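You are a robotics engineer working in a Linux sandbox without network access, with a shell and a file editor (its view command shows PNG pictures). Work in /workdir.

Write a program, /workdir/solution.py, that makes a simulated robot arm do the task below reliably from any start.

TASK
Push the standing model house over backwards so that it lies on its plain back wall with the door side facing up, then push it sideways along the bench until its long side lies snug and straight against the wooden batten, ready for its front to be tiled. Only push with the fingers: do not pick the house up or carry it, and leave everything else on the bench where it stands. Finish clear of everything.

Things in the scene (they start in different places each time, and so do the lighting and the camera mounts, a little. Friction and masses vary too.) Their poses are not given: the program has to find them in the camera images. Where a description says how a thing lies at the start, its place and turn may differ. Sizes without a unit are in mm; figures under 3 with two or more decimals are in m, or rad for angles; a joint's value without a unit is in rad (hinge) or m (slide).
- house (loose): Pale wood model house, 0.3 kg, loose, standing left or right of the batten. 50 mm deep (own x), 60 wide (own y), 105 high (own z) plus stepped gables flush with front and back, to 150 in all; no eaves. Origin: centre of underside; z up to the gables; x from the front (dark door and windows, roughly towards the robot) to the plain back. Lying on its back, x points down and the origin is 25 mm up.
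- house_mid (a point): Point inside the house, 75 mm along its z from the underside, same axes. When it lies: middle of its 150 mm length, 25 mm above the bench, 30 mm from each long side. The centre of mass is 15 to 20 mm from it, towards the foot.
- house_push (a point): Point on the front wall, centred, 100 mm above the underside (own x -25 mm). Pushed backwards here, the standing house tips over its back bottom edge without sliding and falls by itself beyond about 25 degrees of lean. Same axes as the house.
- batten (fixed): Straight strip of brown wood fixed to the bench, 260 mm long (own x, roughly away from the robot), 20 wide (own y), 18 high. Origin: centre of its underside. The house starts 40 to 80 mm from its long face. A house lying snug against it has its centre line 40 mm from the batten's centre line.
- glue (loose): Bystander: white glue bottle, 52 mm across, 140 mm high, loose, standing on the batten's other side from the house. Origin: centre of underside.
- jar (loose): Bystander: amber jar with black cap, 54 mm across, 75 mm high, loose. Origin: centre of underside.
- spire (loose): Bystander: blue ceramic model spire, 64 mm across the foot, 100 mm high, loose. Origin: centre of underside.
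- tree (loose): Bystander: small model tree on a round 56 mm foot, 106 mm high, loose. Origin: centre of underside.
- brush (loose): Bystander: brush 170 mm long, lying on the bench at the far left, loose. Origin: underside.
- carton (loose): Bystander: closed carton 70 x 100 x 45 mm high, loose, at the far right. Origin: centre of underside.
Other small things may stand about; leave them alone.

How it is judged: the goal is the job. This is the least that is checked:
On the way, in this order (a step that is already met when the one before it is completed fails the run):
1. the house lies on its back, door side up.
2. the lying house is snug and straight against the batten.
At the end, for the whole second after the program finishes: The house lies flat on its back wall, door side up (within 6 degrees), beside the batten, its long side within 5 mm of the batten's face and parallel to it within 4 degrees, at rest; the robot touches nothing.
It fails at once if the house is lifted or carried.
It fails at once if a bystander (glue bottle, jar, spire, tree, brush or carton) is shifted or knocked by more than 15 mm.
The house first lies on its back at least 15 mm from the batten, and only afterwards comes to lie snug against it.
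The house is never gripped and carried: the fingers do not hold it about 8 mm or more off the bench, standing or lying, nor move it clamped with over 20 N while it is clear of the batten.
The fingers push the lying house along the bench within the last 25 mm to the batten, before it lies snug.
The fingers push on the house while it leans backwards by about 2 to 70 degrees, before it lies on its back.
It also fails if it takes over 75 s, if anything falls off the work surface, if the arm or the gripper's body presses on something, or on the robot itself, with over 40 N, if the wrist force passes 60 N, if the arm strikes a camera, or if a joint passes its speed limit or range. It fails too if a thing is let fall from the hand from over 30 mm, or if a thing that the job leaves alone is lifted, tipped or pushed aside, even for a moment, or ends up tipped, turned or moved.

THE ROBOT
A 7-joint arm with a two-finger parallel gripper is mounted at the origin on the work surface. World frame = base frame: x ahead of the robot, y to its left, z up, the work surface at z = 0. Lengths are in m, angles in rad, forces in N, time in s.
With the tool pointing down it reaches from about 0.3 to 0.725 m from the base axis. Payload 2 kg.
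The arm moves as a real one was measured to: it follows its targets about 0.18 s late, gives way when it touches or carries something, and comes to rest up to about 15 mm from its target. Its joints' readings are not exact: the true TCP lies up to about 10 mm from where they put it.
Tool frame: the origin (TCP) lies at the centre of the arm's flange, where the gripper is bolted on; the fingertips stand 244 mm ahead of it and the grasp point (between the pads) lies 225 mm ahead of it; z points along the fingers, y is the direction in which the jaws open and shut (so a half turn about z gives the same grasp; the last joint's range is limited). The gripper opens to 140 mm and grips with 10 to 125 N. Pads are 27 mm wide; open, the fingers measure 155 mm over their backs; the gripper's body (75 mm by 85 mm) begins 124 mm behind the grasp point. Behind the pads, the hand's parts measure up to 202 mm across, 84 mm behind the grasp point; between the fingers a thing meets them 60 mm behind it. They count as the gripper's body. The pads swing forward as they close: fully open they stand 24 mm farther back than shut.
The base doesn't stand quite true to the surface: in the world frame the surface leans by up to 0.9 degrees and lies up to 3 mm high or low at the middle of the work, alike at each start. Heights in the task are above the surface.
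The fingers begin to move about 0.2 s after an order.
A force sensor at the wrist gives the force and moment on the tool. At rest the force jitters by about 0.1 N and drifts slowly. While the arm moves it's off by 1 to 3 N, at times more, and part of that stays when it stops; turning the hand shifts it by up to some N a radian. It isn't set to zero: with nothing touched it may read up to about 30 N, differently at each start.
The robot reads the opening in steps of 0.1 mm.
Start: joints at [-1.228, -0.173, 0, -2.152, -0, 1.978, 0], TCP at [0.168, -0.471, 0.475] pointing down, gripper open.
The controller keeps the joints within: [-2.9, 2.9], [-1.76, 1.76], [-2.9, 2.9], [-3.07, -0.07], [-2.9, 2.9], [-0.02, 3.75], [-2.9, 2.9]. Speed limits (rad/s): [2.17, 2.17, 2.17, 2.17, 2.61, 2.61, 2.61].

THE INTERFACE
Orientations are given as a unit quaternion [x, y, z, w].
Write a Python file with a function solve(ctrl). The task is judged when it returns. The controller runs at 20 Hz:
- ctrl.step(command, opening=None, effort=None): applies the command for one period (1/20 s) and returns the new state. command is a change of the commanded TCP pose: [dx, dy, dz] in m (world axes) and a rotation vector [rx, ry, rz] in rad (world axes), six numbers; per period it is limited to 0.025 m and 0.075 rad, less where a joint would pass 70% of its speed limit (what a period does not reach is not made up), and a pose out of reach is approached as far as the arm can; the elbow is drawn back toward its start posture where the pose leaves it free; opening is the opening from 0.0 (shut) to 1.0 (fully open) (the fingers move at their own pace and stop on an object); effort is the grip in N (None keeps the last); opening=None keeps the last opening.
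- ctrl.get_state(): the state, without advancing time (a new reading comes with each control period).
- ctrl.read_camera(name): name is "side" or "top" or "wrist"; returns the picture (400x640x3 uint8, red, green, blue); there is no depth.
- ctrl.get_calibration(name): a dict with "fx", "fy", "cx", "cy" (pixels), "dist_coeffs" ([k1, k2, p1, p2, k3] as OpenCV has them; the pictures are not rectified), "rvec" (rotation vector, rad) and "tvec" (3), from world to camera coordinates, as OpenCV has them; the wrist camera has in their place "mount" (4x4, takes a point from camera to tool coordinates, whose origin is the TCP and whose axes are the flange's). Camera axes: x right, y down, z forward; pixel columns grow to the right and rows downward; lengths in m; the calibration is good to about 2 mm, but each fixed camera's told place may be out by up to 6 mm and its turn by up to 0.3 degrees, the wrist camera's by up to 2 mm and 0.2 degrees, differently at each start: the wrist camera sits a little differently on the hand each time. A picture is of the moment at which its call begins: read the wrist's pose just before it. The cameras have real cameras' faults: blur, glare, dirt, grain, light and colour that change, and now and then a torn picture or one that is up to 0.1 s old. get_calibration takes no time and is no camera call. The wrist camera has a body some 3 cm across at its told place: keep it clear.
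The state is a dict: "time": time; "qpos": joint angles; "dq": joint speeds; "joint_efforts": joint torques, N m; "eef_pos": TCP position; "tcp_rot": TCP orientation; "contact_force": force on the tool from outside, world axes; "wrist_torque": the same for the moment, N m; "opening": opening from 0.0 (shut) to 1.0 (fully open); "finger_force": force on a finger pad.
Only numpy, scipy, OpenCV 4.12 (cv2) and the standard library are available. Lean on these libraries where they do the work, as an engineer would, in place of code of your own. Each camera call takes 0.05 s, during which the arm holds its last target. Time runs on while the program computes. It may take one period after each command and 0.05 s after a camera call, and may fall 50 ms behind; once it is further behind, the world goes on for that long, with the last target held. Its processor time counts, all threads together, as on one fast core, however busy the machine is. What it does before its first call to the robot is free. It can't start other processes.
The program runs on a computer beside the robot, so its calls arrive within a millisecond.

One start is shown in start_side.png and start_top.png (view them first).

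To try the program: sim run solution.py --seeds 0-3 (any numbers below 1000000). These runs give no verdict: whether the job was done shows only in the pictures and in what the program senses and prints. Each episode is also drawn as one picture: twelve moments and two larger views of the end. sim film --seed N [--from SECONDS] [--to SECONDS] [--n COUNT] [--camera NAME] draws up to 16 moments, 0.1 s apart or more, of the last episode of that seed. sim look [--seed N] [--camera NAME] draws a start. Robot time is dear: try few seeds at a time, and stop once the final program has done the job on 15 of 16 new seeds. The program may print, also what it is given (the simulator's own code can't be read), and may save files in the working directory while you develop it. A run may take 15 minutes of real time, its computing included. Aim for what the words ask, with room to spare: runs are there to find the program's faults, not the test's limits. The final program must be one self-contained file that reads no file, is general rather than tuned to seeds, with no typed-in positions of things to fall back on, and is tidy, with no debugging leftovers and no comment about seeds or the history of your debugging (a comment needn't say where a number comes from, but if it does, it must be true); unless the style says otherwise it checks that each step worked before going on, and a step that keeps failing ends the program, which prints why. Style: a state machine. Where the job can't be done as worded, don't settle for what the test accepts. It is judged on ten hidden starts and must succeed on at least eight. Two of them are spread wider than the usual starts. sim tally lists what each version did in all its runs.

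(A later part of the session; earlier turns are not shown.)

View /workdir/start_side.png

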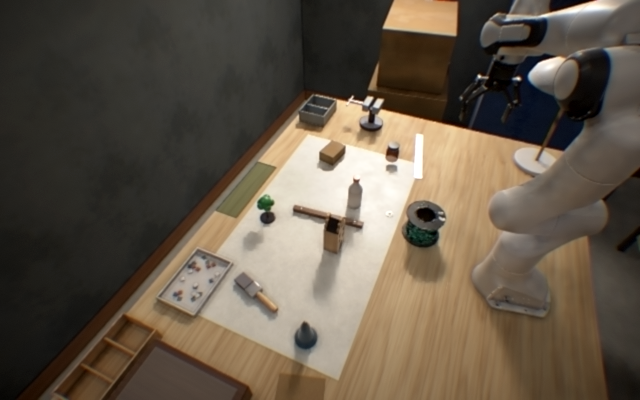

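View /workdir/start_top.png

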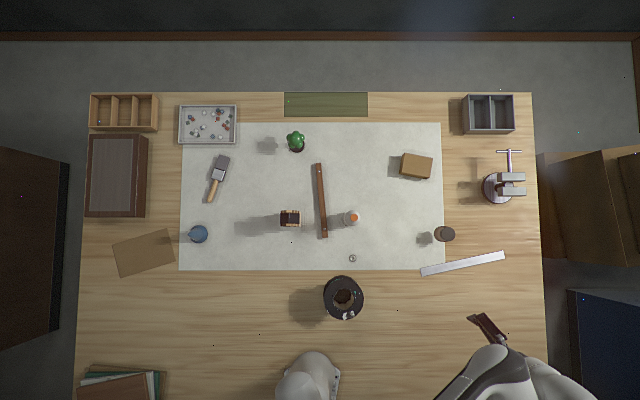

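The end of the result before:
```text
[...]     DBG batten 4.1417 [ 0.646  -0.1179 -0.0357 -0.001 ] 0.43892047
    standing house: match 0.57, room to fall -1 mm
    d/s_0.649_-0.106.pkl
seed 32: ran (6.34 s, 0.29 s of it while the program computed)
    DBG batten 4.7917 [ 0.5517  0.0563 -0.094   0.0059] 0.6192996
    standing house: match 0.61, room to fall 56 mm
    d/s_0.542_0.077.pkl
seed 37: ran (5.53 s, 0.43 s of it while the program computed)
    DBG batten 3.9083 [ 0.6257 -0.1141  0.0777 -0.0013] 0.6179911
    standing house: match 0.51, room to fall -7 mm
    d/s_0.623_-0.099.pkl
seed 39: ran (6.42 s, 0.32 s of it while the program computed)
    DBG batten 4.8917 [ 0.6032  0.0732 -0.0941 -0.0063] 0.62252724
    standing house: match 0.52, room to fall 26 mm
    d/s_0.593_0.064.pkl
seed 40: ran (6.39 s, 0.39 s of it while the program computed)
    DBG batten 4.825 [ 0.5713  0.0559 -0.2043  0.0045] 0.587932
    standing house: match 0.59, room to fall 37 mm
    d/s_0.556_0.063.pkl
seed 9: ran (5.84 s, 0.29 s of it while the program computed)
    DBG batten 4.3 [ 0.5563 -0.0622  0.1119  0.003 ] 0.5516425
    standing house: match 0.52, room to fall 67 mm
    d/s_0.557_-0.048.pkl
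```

```bash
cd /workdir; cat > seg.py <<'E'
import solution as S,sys,glob,inspect
from dev import *
src=inspect.getsource(S.foreign_cells);src=src[:src.rindex('    return')]+'    return dark,tint,seen\n';g=dict(vars(S));exec(src,g)
o=[]
for f in sorted(glob.glob('d/[rs]_*.pkl')):
    d=pickle.load(open(f,'rb'));v=S.View(*d['views'][1]);b,h=[r[0] for j,m,_,r in d['fits'] if j==1][:2]
    P=S.bench_grid(S.offset(h,.06),.24,.003);dk,t,seen=g['foreign_cells'](v,P,[(S.BATTEN,b),(S.STANDING,h)])
    im=v.sample(v.picture,P)[...,::-1].astype('u1')
    cm=lambda x:cv2.applyColorMap(np.clip(x*255*seen,0,255).astype('u1'),cv2.COLORMAP_TURBO)
    x=cv2.resize(np.hstack([im,cm(dk/2),cm(t/.8)]),None,fx=1.4,fy=1.4);cv2.putText(x,f[2:-4],(0,12),0,.45,(255,255,255));o.append(x)
tile(o,3)
E
python3 seg.py
```

View /workdir/m.png

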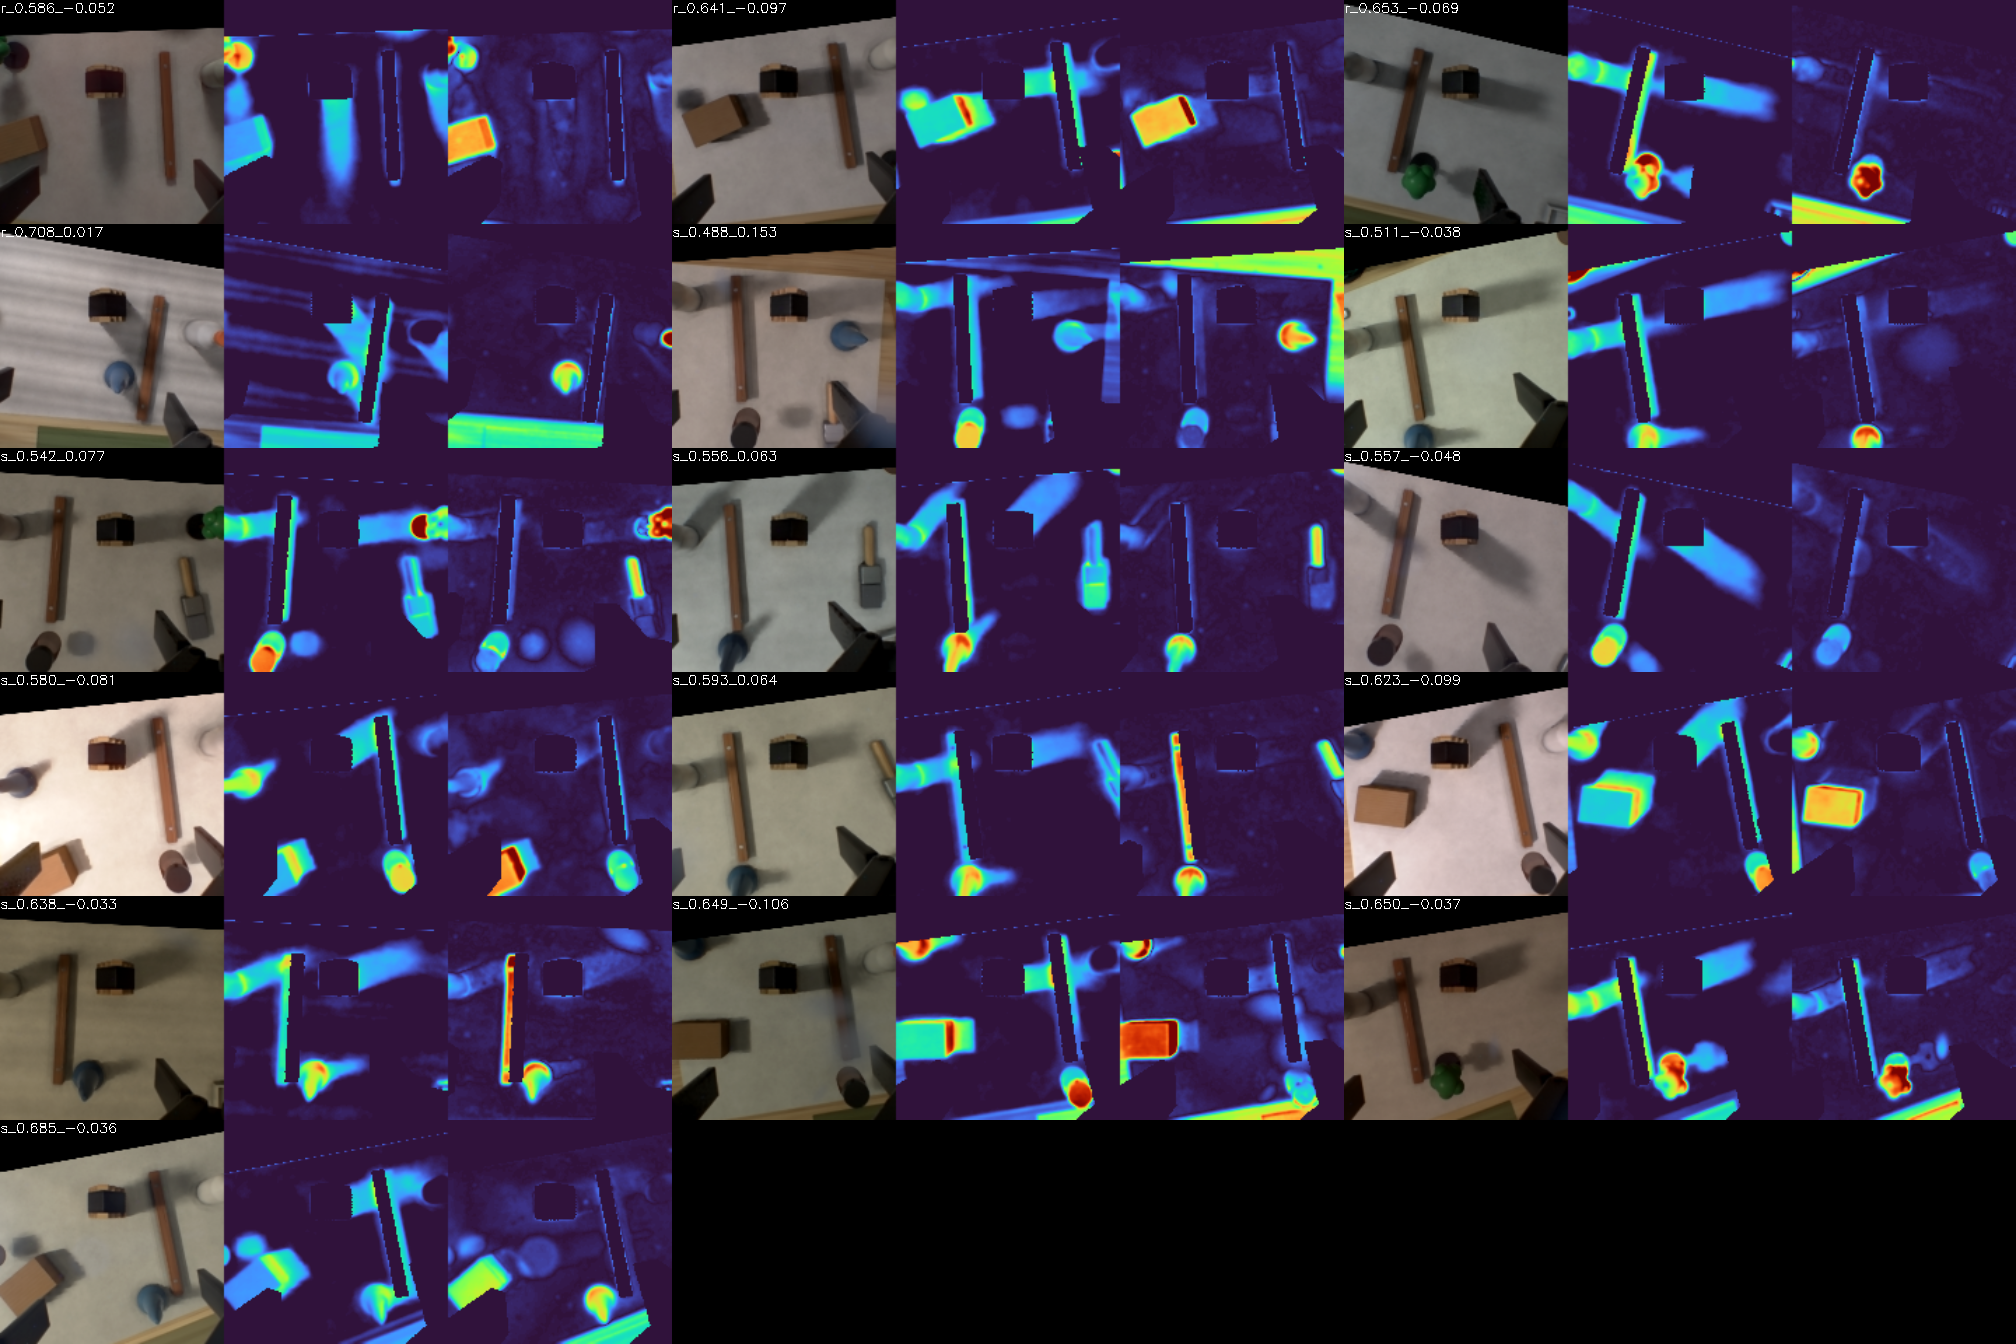

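```bash
cd /workdir; python3 - <<'E'
s=open('solution.py').read()
a=s.index('    def edges(self, blur):');b=s.index('def edge_scores')
s=s[:a]+'''    def edges(self, blur):
        """Edge strength, up to 1, for each of BINS directions of the edge's normal.
        Half of it comes from brightness, half from hue, in which shadows hardly show."""
        if blur not in self._edges:
            image = cv2.GaussianBlur(self.picture, (0, 0), blur) / np.median(self.picture)
            red, green, blue = cv2.split(image)
            cos2, sin2 = 0.0, 0.0
            for channel in ((red + green + blue) / 3, np.log((red + 0.15) / (blue + 0.15))):
                gx = cv2.Sobel(channel, -1, 1, 0, scale=blur / 8)
                gy = cv2.Sobel(channel, -1, 0, 1, scale=blur / 8)
                size = cv2.magnitude(gx, gy) + 1e-6
                weight = self.usable / (2 * size * (size + 0.04))
                cos2, sin2 = cos2 + (gx * gx - gy * gy) * weight, sin2 + 2 * gx * gy * weight
            angles = 2 * np.pi * np.arange(self.BINS) / self.BINS
            self._edges[blur] = [cv2.addWeighted(cos2, np.cos(a), sin2, np.sin(a), 0) for a in angles]
        return self._edges[blur]


'''+s[b:]
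a=s.index('def foreign_cells');b=s.index('# ------------------------------------------------------------------ planning')
s=s[:a]+'''def opened(mask, cells):
    """The parts of a mask in which a disc of so many cells fits."""
    disc = cv2.getStructuringElement(cv2.MORPH_ELLIPSE, (cells, cells))
    return cv2.morphologyEx(mask.astype(np.uint8), cv2.MORPH_OPEN, disc) > 0


def dark_and_tinted(view, points, batten, house):
    """Three masks over a bench grid: darker than shadow, tinted unlike the mat, and
    seen at all, with neither finger, batten nor standing house in the way."""
    clear = view.usable.copy()
    for model, pose in ((BATTEN, batten), (STANDING, house)):
        outline = cv2.convexHull(view.project(to_world(pose, np.vstack(model.solids))))
        cv2.fillConvexPoly(clear, np.round(outline).astype(np.int32), 0)
    seen = view.sample(cv2.erode(clear, np.ones((5, 5)), borderValue=0), points) > 0
    colour = np.log(cv2.GaussianBlur(view.sample(view.picture, points), (0, 0), 0.8) + 8)

    # The mat's colour is a smooth function of place, fitted to the cells that look like mat.
    u, v = np.meshgrid(*[np.linspace(-1, 1, len(points))] * 2)
    terms = np.dstack([u ** 0, u, v, u * u, u * v, v * v])
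    residual = colour - np.median(colour[seen & (np.hypot(u, v) < 0.7)], 0)
    for _ in range(4):
        mat = seen & (np.ptp(residual, axis=2) < 0.12) & (np.abs(residual.mean(2)) < 0.3)
        residual = colour - terms @ np.linalg.lstsq(terms[mat], colour[mat], rcond=None)[0]
    red, green, blue = cv2.split(residual)
    darkness = -(red + green + blue) / 3
    tint = np.hypot(red - blue, green - (red + blue) / 2)

    # The house's own shadow shows how dark and how tinted a shadow is in this view.
    by_house = seen & (np.linalg.norm(points[..., :2] - house[:2], axis=2) < 0.065)
    shadow_darkness, shadow_tint = (np.percentile(x[by_house], 93) for x in (darkness, tint))
    return (seen & (darkness > max(0.7, shadow_darkness + 0.25)),
            seen & (tint > max(0.27, shadow_tint + 0.1)), seen)


def bystander_cells(view, centre, batten, house):
    """A bench grid about a pose, the cells that bystanders cover, and the cells seen.
    The jar's glass looks like shadow, so its black cap is sought at the cap's height."""
    points = bench_grid(centre, 0.24, 3 * MM)
    dark, tinted, seen = dark_and_tinted(view, points, batten, house)
    dark_above, _, _ = dark_and_tinted(view, points + JAR_HEIGHT * UP, batten, house)
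    coloured = cv2.dilate(opened(tinted, 9).astype(np.uint8), np.ones((3, 3))) > 0
    cap = cv2.dilate(opened(dark_above, 13).astype(np.uint8), np.ones((3, 3))) > 0
    return points, opened(tinted, 3) | opened(dark | tinted, 8) | cap, seen


def find_obstacles(wrist, batten, house, top, top_batten, top_house):
    """World points covered by bystanders near the house, from the wrist view and, in
    its blind spots, from the top view.  The batten ties the two views together."""
    centre = offset(house, 0.06)
    x, y, z = to_world(top_batten, to_local(batten, centre[[0, 1, 3]]))
    top_centre = np.array([x, y, centre[2] - batten[2] + top_batten[2], z])
    points, near, seen = bystander_cells(wrist, centre, batten, house)
    _, far, _ = bystander_cells(top, top_centre, top_batten, top_house)
    return points[near | opened(far & ~seen, 3)]


'''+s[b:]
s=s.replace('''    coloured = cv2.dilate(opened(tinted, 9).astype(np.uint8), np.ones((3, 3))) > 0
''','')
s=s.replace('''find_obstacles(
                offset(house, 0.06), view, [(BATTEN, self.batten), (STANDING, house)],
                self.top, [(BATTEN, self.top_batten), (STANDING, self.top_houses[0])])''','''find_obstacles(view, self.batten, house,
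                                            self.top, self.top_batten, self.top_houses[0])''')
s=s.replace("10 * MM, 18 * MM\n","10 * MM, 18 * MM\nJAR_HEIGHT = 75 * MM\n")
s=s.replace("    lying = offset(house, HALF_DEPTH)\n","    lying = offset(house, HALF_DEPTH + SKID)\n").replace("LANDING_GAP = 22","SKID = 5 * MM                 # of the house's foot as it lands\nLANDING_GAP = 22")
open('solution.py','w').write(s)
E
cat > rep.py <<'E'
import solution as S,sys,glob,time
from dev import *
np.set_printoptions(precision=1,suppress=True)
o=[];M=dict(B=S.BATTEN,S=S.STANDING,L=S.LYING)
for f in sys.argv[1:]:
    d=pickle.load(open(f,'rb'));top=S.View(*d['views'][0]);v=S.View(*d['views'][1])
    tb,_=S.fit(top,S.BATTEN,S.spot_batten(top),.009,.035);th=S.spot_houses(top,tb)[0]
    b,sb=S.fit(v,S.BATTEN,tb,.027,.052,.01);h,sh=S.fit(v,S.STANDING,th+b-tb,.024,.43)
    t=time.time();obs=S.find_obstacles(v,b,h,top,tb,th);room=S.room_to_tip(b,h,obs);pl=S.plan_slide(b,h,obs) if room<S.ENOUGH_ROOM else None
    print(f,'z %.1f'%(b[3]*1e3),'%.2f %.2f'%(sb,sh),S.to_local(b,h[[0,1,3]])[:2]*1e3,S.to_local(tb,th[[0,1,3]])[:2]*1e3,'room %.0f'%(room*1e3),pl and pl[0] and np.array([np.degrees(pl[0][0]-h[2]),pl[0][1]*1e3,pl[1]*1e3]),'%.2f'%(time.time()-t))
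    im=overlay(S,v,[(S.BATTEN,b),(S.STANDING,h)],1,half=None)
    for q in v.project(obs).astype(int):
        if 0<=q[0]<640 and 0<=q[1]<400: im[q[1],q[0]]=(255,0,255)
    for q in [S.to_world(S.offset(h,.03),S.LYING_OUTLINE)*[1,1,0]]: cv2.polylines(im,[cv2.convexHull(v.project(q)).astype('i4')],True,(0,255,255))
    im=im[:330,90:550].copy();cv2.putText(im,f[2:-4],(0,12),0,.45,(255,255,255));o.append(im)
tile(o,4)
E
python3 rep.py d/[rs]_*.pkl
```

View /workdir/m.png

```text
d/r_0.586_-0.052.pkl z 8.6 0.67 0.45 [ -70.4 -109.5] [ -66.1 -113.5] room 59 None 0.18
d/r_0.641_-0.097.pkl z -3.7 0.53 0.45 [ -61.4 -113.6] [ -61.4 -113.9] room -13 [14.5 45.  16.6] 0.64
d/r_0.653_-0.069.pkl z 1.9 0.50 0.41 [-76.3  92.7] [-74.   89.8] room -43 [  0.  -65.   20.6] 0.39
d/r_0.708_0.017.pkl z 3.0 0.50 0.38 [-90.5 -92.7] [-88.3 -95.3] room -48 [  0.  -90.   19.8] 0.42
d/s_0.488_0.153.pkl z 5.6 0.50 0.37 [-58.5  98.6] [-54.8  96. ] room 18 None 0.14
d/s_0.511_-0.038.pkl z 1.1 0.53 0.39 [-85.3 113.7] [-83.1 110.5] room 21 None 0.15
d/s_0.542_0.077.pkl z 5.9 0.53 0.47 [-65.4 113.5] [-63.7 112. ] room 30 None 0.18
d/s_0.556_0.063.pkl z 5.3 0.46 0.41 [-65.6 112.4] [-59.  108.6] room 4 [  0.  -20.   17.7] 0.48
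d/s_0.557_-0.048.pkl z 4.5 0.44 0.35 [-63.3 113.2] [-63.5 110. ] room 28 None 0.15
d/s_0.580_-0.081.pkl z 0.6 0.47 0.39 [ -62.1 -102.5] [ -60.9 -105.5] room 30 None 0.16
d/s_0.593_0.064.pkl z 15.2 0.49 0.33 [-71.1 106.7] [-65.7 107.5] room 7 [  0.  -15.   18.6] 0.41
d/s_0.623_-0.099.pkl z -3.3 0.52 0.37 [ -83.2 -110.4] [ -78.2 -114.5] room -5 [ 11. -35.  20.] 0.37
d/s_0.638_-0.033.pkl z 6.4 0.49 0.51 [-83.9  98.4] [-77.1 100. ] room -37 [  0.  -55.   17.5] 0.38
d/s_0.649_-0.106.pkl z -1.0 0.36 0.47 [ -50.6 -107.8] [ -51.  -107.9] room 22 None 0.14
d/s_0.650_-0.037.pkl z 4.4 0.47 0.53 [-67.3 112.7] [-63.2 110.3] room -50 [  0. -70.  17.] 0.49
d/s_0.685_-0.036.pkl z 0.1 0.44 0.42 [-80.4 -97.8] [ -80.5 -100.2] room 8 [  0.  -15.   22.6] 0.47
```

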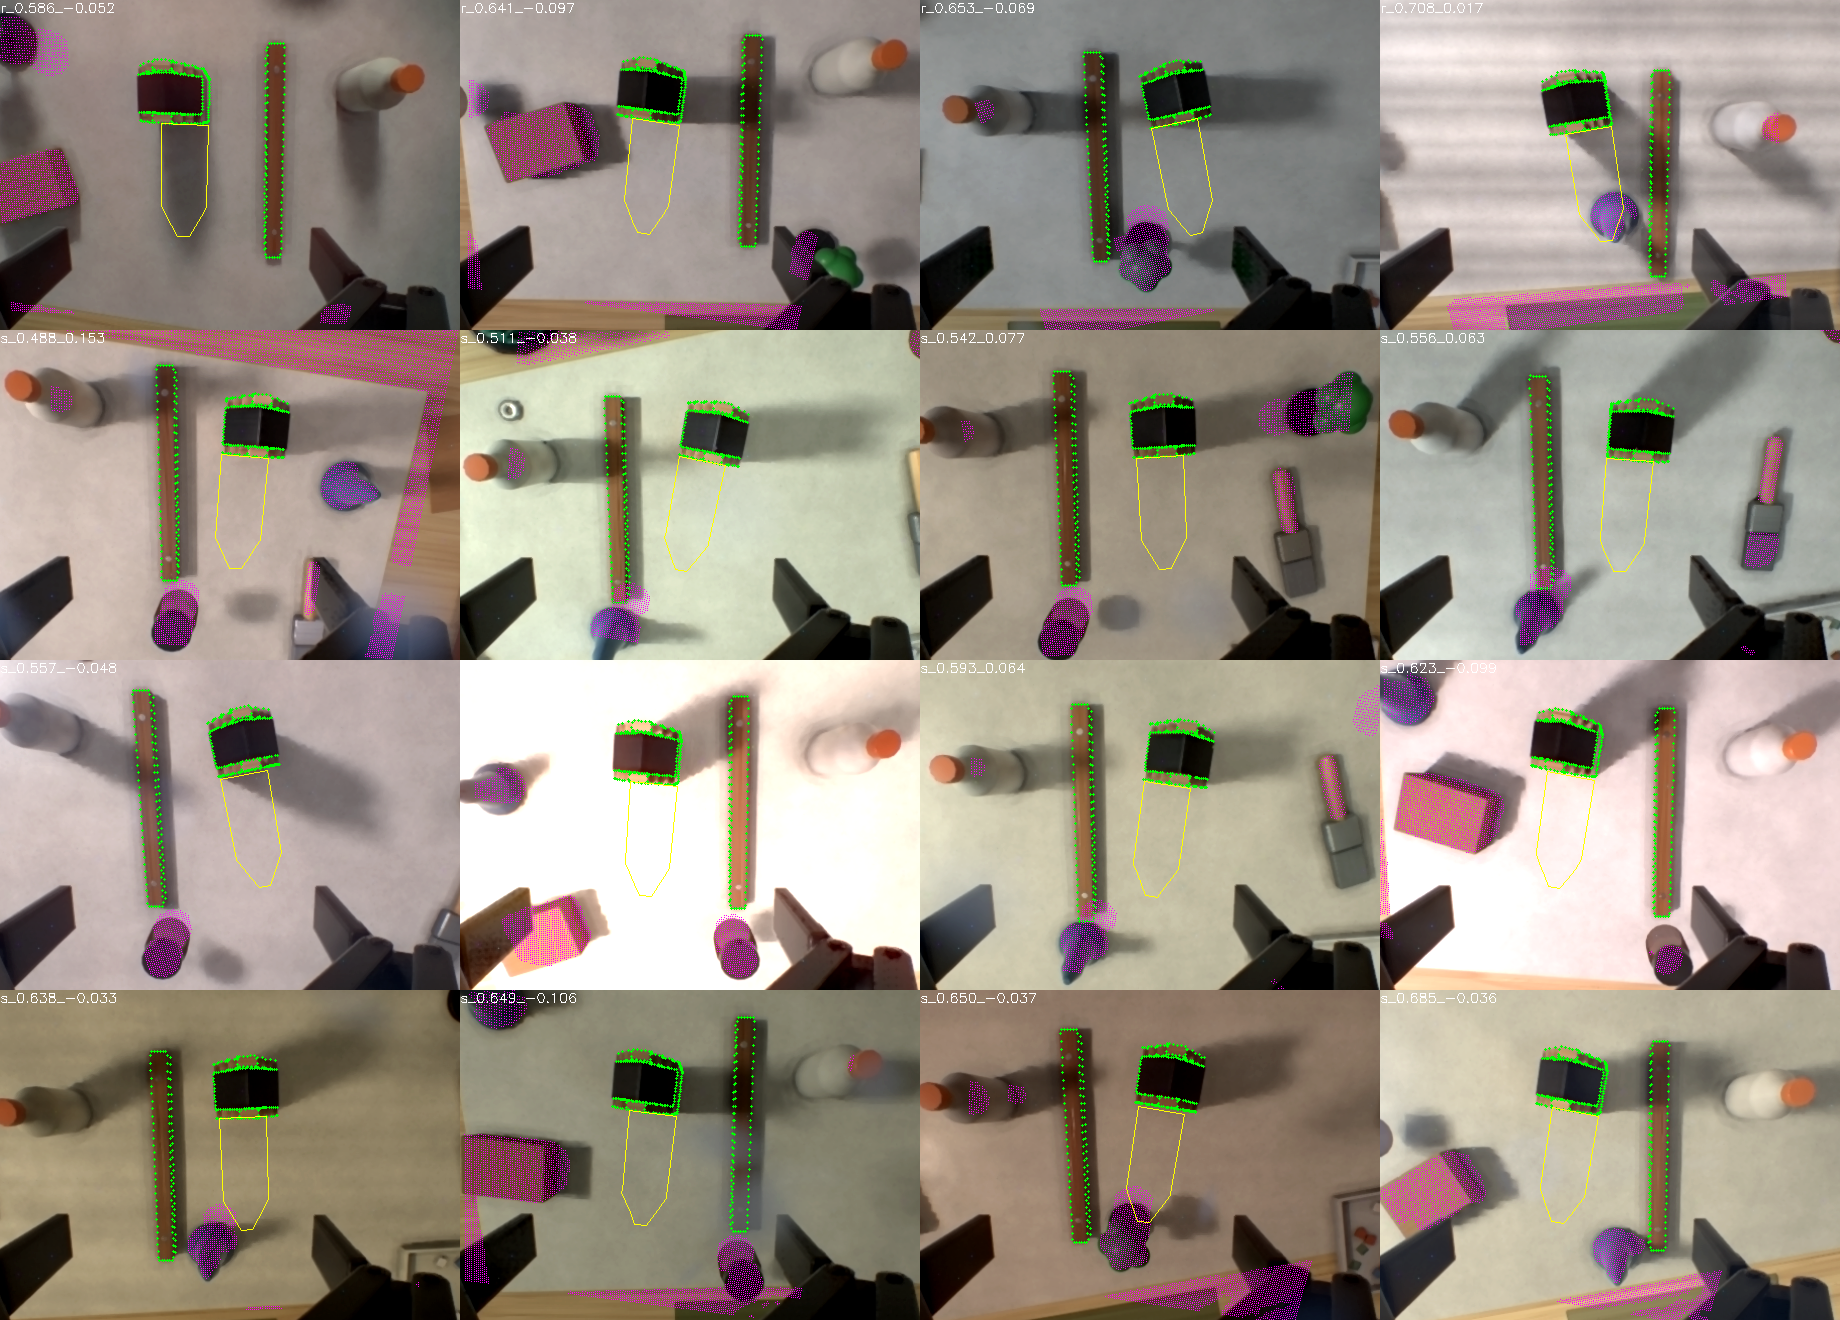

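```bash
cd /workdir; python3 - <<'E'
s=open('solution.py').read()
# end edges of the batten count more
s=s.replace('''    return Model([box((-a, a), (-b, b), (0, h))], [rim, rim + h * UP])''','''    ends = [box((x,), (-b, b), (h,)) for x in (-a, a)]
    # The ends count many times over: the length in the picture gives the bench's height.
    return Model([box((-a, a), (-b, b), (0, h))], [rim, rim + h * UP] + 6 * ends)''')
s=s.replace('''    def grid(*axes):
        return np.stack(np.meshgrid(*axes), -1).reshape(-1, 4)
''','''    sight = guess[[0, 1, 3]] - view.eye

    def grid(*axes):
        """Changes of pose; one of height moves the thing along the line of sight."""
        changes = np.stack(np.meshgrid(*axes), -1).reshape(-1, 4).astype(float)
        changes[:, :2] += changes[:, 3:] * sight[:2] / sight[2]
        return changes
''')
s=s.replace("span(height, 10 * MM)","span(height, 6 * MM)")
s=s.replace('''    """Three masks over a bench grid: darker than shadow, tinted unlike the mat, and
    seen at all, with neither finger, batten nor standing house in the way."""''','''    """Four masks over a bench grid: darker than shadow, tinted unlike the mat, blue or
    green, and seen at all, with neither finger, batten nor standing house in the way."""''').replace("dark_and_tinted","colour_masks")
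s=s.replace('''    return (seen & (darkness > max(0.7, shadow_darkness + 0.25)),
            seen & (tint > max(0.27, shadow_tint + 0.1)), seen)''','''    dark = seen & (darkness > max(0.7, shadow_darkness + 0.2))
    tinted = seen & (tint > max(0.27, shadow_tint + 0.1))
    return dark, tinted, tinted & (np.maximum(green, blue) > red + 0.2), seen''')
a=s.index('def bystander_cells');b=s.index('# ------------------------------------------------------------------ planning')
s=s[:a]+'''def bystander_cells(view, points, batten, house):
    """The cells of a bench grid that bystanders cover, and the cells seen.
    The jar's glass looks like shadow, so its black cap is sought at the cap's height."""
    dark, tinted, _, seen = colour_masks(view, points, batten, house)
    dark_above, _, blue_or_green, _ = colour_masks(view, points + JAR_HEIGHT * UP, batten, house)
    cap = opened(dark_above & ~grown(opened(blue_or_green, 5), 15), 12)
    return opened(tinted, 3) | opened(dark | tinted, 8) | grown(cap, 3), seen


def find_obstacles(wrist, batten, house, top, top_batten, top_house):
    """World points near the house where either view shows a bystander.  The batten ties
    the views together; the blurrier top view is trimmed where the wrist view can see."""
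    points = bench_grid(offset(house, 0.06), 0.27, 3 * MM)
    top_points = to_world(top_batten, to_local(batten, points.reshape(-1, 3))).reshape(points.shape)
    near, seen = bystander_cells(wrist, points, batten, house)
    far, _ = bystander_cells(top, top_points, top_batten, top_house)
    return points[near | (far & ~grown(seen & ~far, 5))]


'''+s[b:]
s=s.replace('''def opened(mask, cells):
    """The parts of a mask in which a disc of so many cells fits."""
    disc = cv2.getStructuringElement(cv2.MORPH_ELLIPSE, (cells, cells))
    return cv2.morphologyEx(mask.astype(np.uint8), cv2.MORPH_OPEN, disc) > 0
''','''def disc(cells):
    return cv2.getStructuringElement(cv2.MORPH_ELLIPSE, (cells, cells))


def opened(mask, cells):
    """The parts of a mask in which a disc, so many cells across, fits."""
    return cv2.morphologyEx(mask.astype(np.uint8), cv2.MORPH_OPEN, disc(cells)) > 0


def grown(mask, cells):
    return cv2.dilate(mask.astype(np.uint8), disc(cells)) > 0
''')
s=s.replace("27 * MM, 3 * DEG, 10 * MM)","27 * MM, 3 * DEG, 6 * MM)")
open('solution.py','w').write(s)
E
sed -i 's/.052,.01)/.052,.006)/' rep.py; python3 rep.py d/[rs]_*.pkl
cat > t3.py <<'E'
import solution as S,time,glob
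from dev import *
np.set_printoptions(precision=1,suppress=True,linewidth=150)
_,cal,_=pickle.load(open('d/probe.pkl','rb'));o=[];old=pickle.load(open('d/topres.pk','rb'))
for k in range(42):
    v=mkview(S,cal,'top',None,cv2.imread(f'd/top_{k}.png')[...,::-1].copy())
    b,sc=S.fit(v,S.BATTEN,S.spot_batten(v),.009,.035);h=S.spot_houses(v,b)[0]
    P=S.bench_grid(S.offset(h,.06),.27,.003);m,seen=S.bystander_cells(v,P,b,h);m=m&~S.grown(~m,3);obs=P[m]
    room=S.room_to_tip(b,h,obs);pl=S.plan_slide(b,h,obs) if room<S.ENOUGH_ROOM else None
    print(k,round(1e3*np.linalg.norm((h-old[k][1])[:2])),round(room*1e3),pl and pl[0] and np.array([np.degrees(pl[0][0]-h[2]),pl[0][1]*1e3,pl[1]*1e3]),end=' | ')
    im=v.sample(v.picture,P)[...,::-1].astype('u1').copy();cv2.drawContours(im,cv2.findContours(m.astype('u1'),0,1)[0],-1,(255,0,255));im=cv2.resize(im,None,fx=1.5,fy=1.5);cv2.putText(im,str(k),(0,14),0,.5,(0,0,255));o.append(im)
tile(o,7,'m0.png')
print()
for f in sorted(glob.glob('d/r_*')):
    d=pickle.load(open(f,'rb'));print(f,end=' ')
    for j,m,a,r in d['fits']:
        if j==0: continue
        v=S.View(*d['views'][j])
        if m=='B': b,sc=S.fit(v,S.BATTEN,a[0]*[1,1,1,0],.027,.052,.006);print('z%.1f'%(b[3]*1e3),end=' ')
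        else:
            g=a[0].copy();g[3]=b[3];p,sc=S.fit(v,dict(S=S.STANDING,L=S.LYING)[m],g,*a[1:]);_,s2=S.fit(v,dict(L=S.STANDING,S=S.LYING)[m],g,.06,.43)
            print(m,'%.2f/%.2f'%(sc,s2),(np.sort(S.gaps(b,p,S.LONG_SIDES))[:2]*1e3) if m=='L' else '',end=' ')
    print()
E
python3 t3.py
```

View /workdir/m.png

View /workdir/m0.png

```text
d/r_0.586_-0.052.pkl z 8.2 0.56 0.45 [ -70.4 -109.7] [ -66.4 -113.1] room 59 None 0.19
d/r_0.641_-0.097.pkl z 0.4 0.55 0.44 [ -61.6 -111.4] [ -61.9 -114.8] room -16 [14.7 45.  16.9] 0.70
d/r_0.653_-0.069.pkl z 4.9 0.53 0.39 [-76.   91.7] [-74.2  88.4] room -20 [  0.  -40.   19.5] 0.73
d/r_0.708_0.017.pkl z 3.0 0.50 0.38 [-90.3 -93.1] [-87.4 -95.4] room -48 [  0.  -90.   19.8] 0.63
d/s_0.488_0.153.pkl z 5.6 0.52 0.37 [-58.6  98.2] [-54.7  96.2] room 20 None 0.19
d/s_0.511_-0.038.pkl z 15.0 0.56 0.31 [-88.7 108.2] [-83.3 110. ] room 37 None 0.23
d/s_0.542_0.077.pkl z 6.4 0.57 0.47 [-65.4 113.3] [-62.3 111.2] room 31 None 0.20
d/s_0.556_0.063.pkl z 19.5 0.42 0.32 [-65.8 110.7] [-58.6 108.7] room 31 None 0.20
d/s_0.557_-0.048.pkl z 6.0 0.46 0.35 [-62.9 112.5] [-61.7 111.2] room 27 None 0.20
d/s_0.580_-0.081.pkl z 1.5 0.50 0.38 [ -61.8 -102.5] [ -61.  -103.8] room 28 None 0.20
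d/s_0.593_0.064.pkl z 17.6 0.52 0.31 [-72.2 105.4] [-64.  107.1] room 39 None 0.20
d/s_0.623_-0.099.pkl z -0.8 0.52 0.37 [ -82.3 -109.8] [ -77.8 -114.6] room -8 [ 10.8 -35.   16.7] 0.53
d/s_0.638_-0.033.pkl z 7.5 0.55 0.50 [-83.3  98. ] [-76.4 100.3] room -10 [  0.  -30.   19.5] 0.58
d/s_0.649_-0.106.pkl z -0.8 0.39 0.47 [ -51.4 -107.7] [ -50.9 -109.4] room 21 None 0.19
d/s_0.650_-0.037.pkl z 4.5 0.55 0.53 [-67.6 112.2] [-64.5 110. ] room -27 [  0.  -45.   17.8] 0.60
d/s_0.685_-0.036.pkl z 1.9 0.45 0.41 [-80.4 -97.5] [ -79.1 -101. ] room 7 [  0. -15.  22.] 0.53
0 1 15 None | 1 2 60 None | 2 2 4 [  0.  -15.   19.1] | 3 0 -16 [12.8 50.  17. ] | 4 0 31 None | 5 1 20 None | 6 1 29 None | 7 1 30 None | 8 3 26 None | 9 1 34 None | 10 0 24 None | 11 1 41 None | 12 1 28 None | 13 0 47 None | 14 1 51 None | 15 1 27 None | 16 4 -48 [  0.  -85.   18.7] | 17 3 -10 [  0.  -30.   19.7] | 18 1 47 None | 19 1 37 None | 20 0 -14 [  0.  -35.   20.3] | 21 1 -25 [  0.  -45.   18.9] | 22 1 27 None | 23 1 34 None | 24 1 50 None | 25 2 20 None | 26 1 21 None | 27 0 42 None | 28 1 14 None | 29 1 52 None | 30 1 28 None | 31 6 24 None | 32 1 44 None | 33 1 31 None | 34 1 37 None | 35 1 9 [  0. -15.  24.] | 36 0 46 None | 37 2 13 None | 38 2 31 None | 39 1 36 None | 40 3 43 None | 41 1 45 None | 
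d/r_0.586_-0.052.pkl z8.2 S 0.45/0.13  z0.0 L 0.41/0.09 [74.9 78.8] z2.6 L 0.48/0.09 [0.5 0.7] 
d/r_0.641_-0.097.pkl z0.4 S 0.44/0.13  z0.4 S 0.49/0.14  z0.0 L 0.40/0.11 [52.6 62.4] z0.4 L 0.48/0.19 [-0.5 -0.1] 
d/r_0.653_-0.069.pkl z4.9 S 0.39/0.12  z4.5 S 0.36/0.11  z3.8 S 0.37/0.10  z3.8 S 0.37/0.10  z3.4 S 0.36/0.10  z3.4 S 0.37/0.10  
d/r_0.708_0.017.pkl z3.0 S 0.38/0.07  z10.5 S 0.31/0.08  z2.6 L 0.39/0.07 [46.3 60.2] z3.0 L 0.42/0.14 [0. 0.]
```

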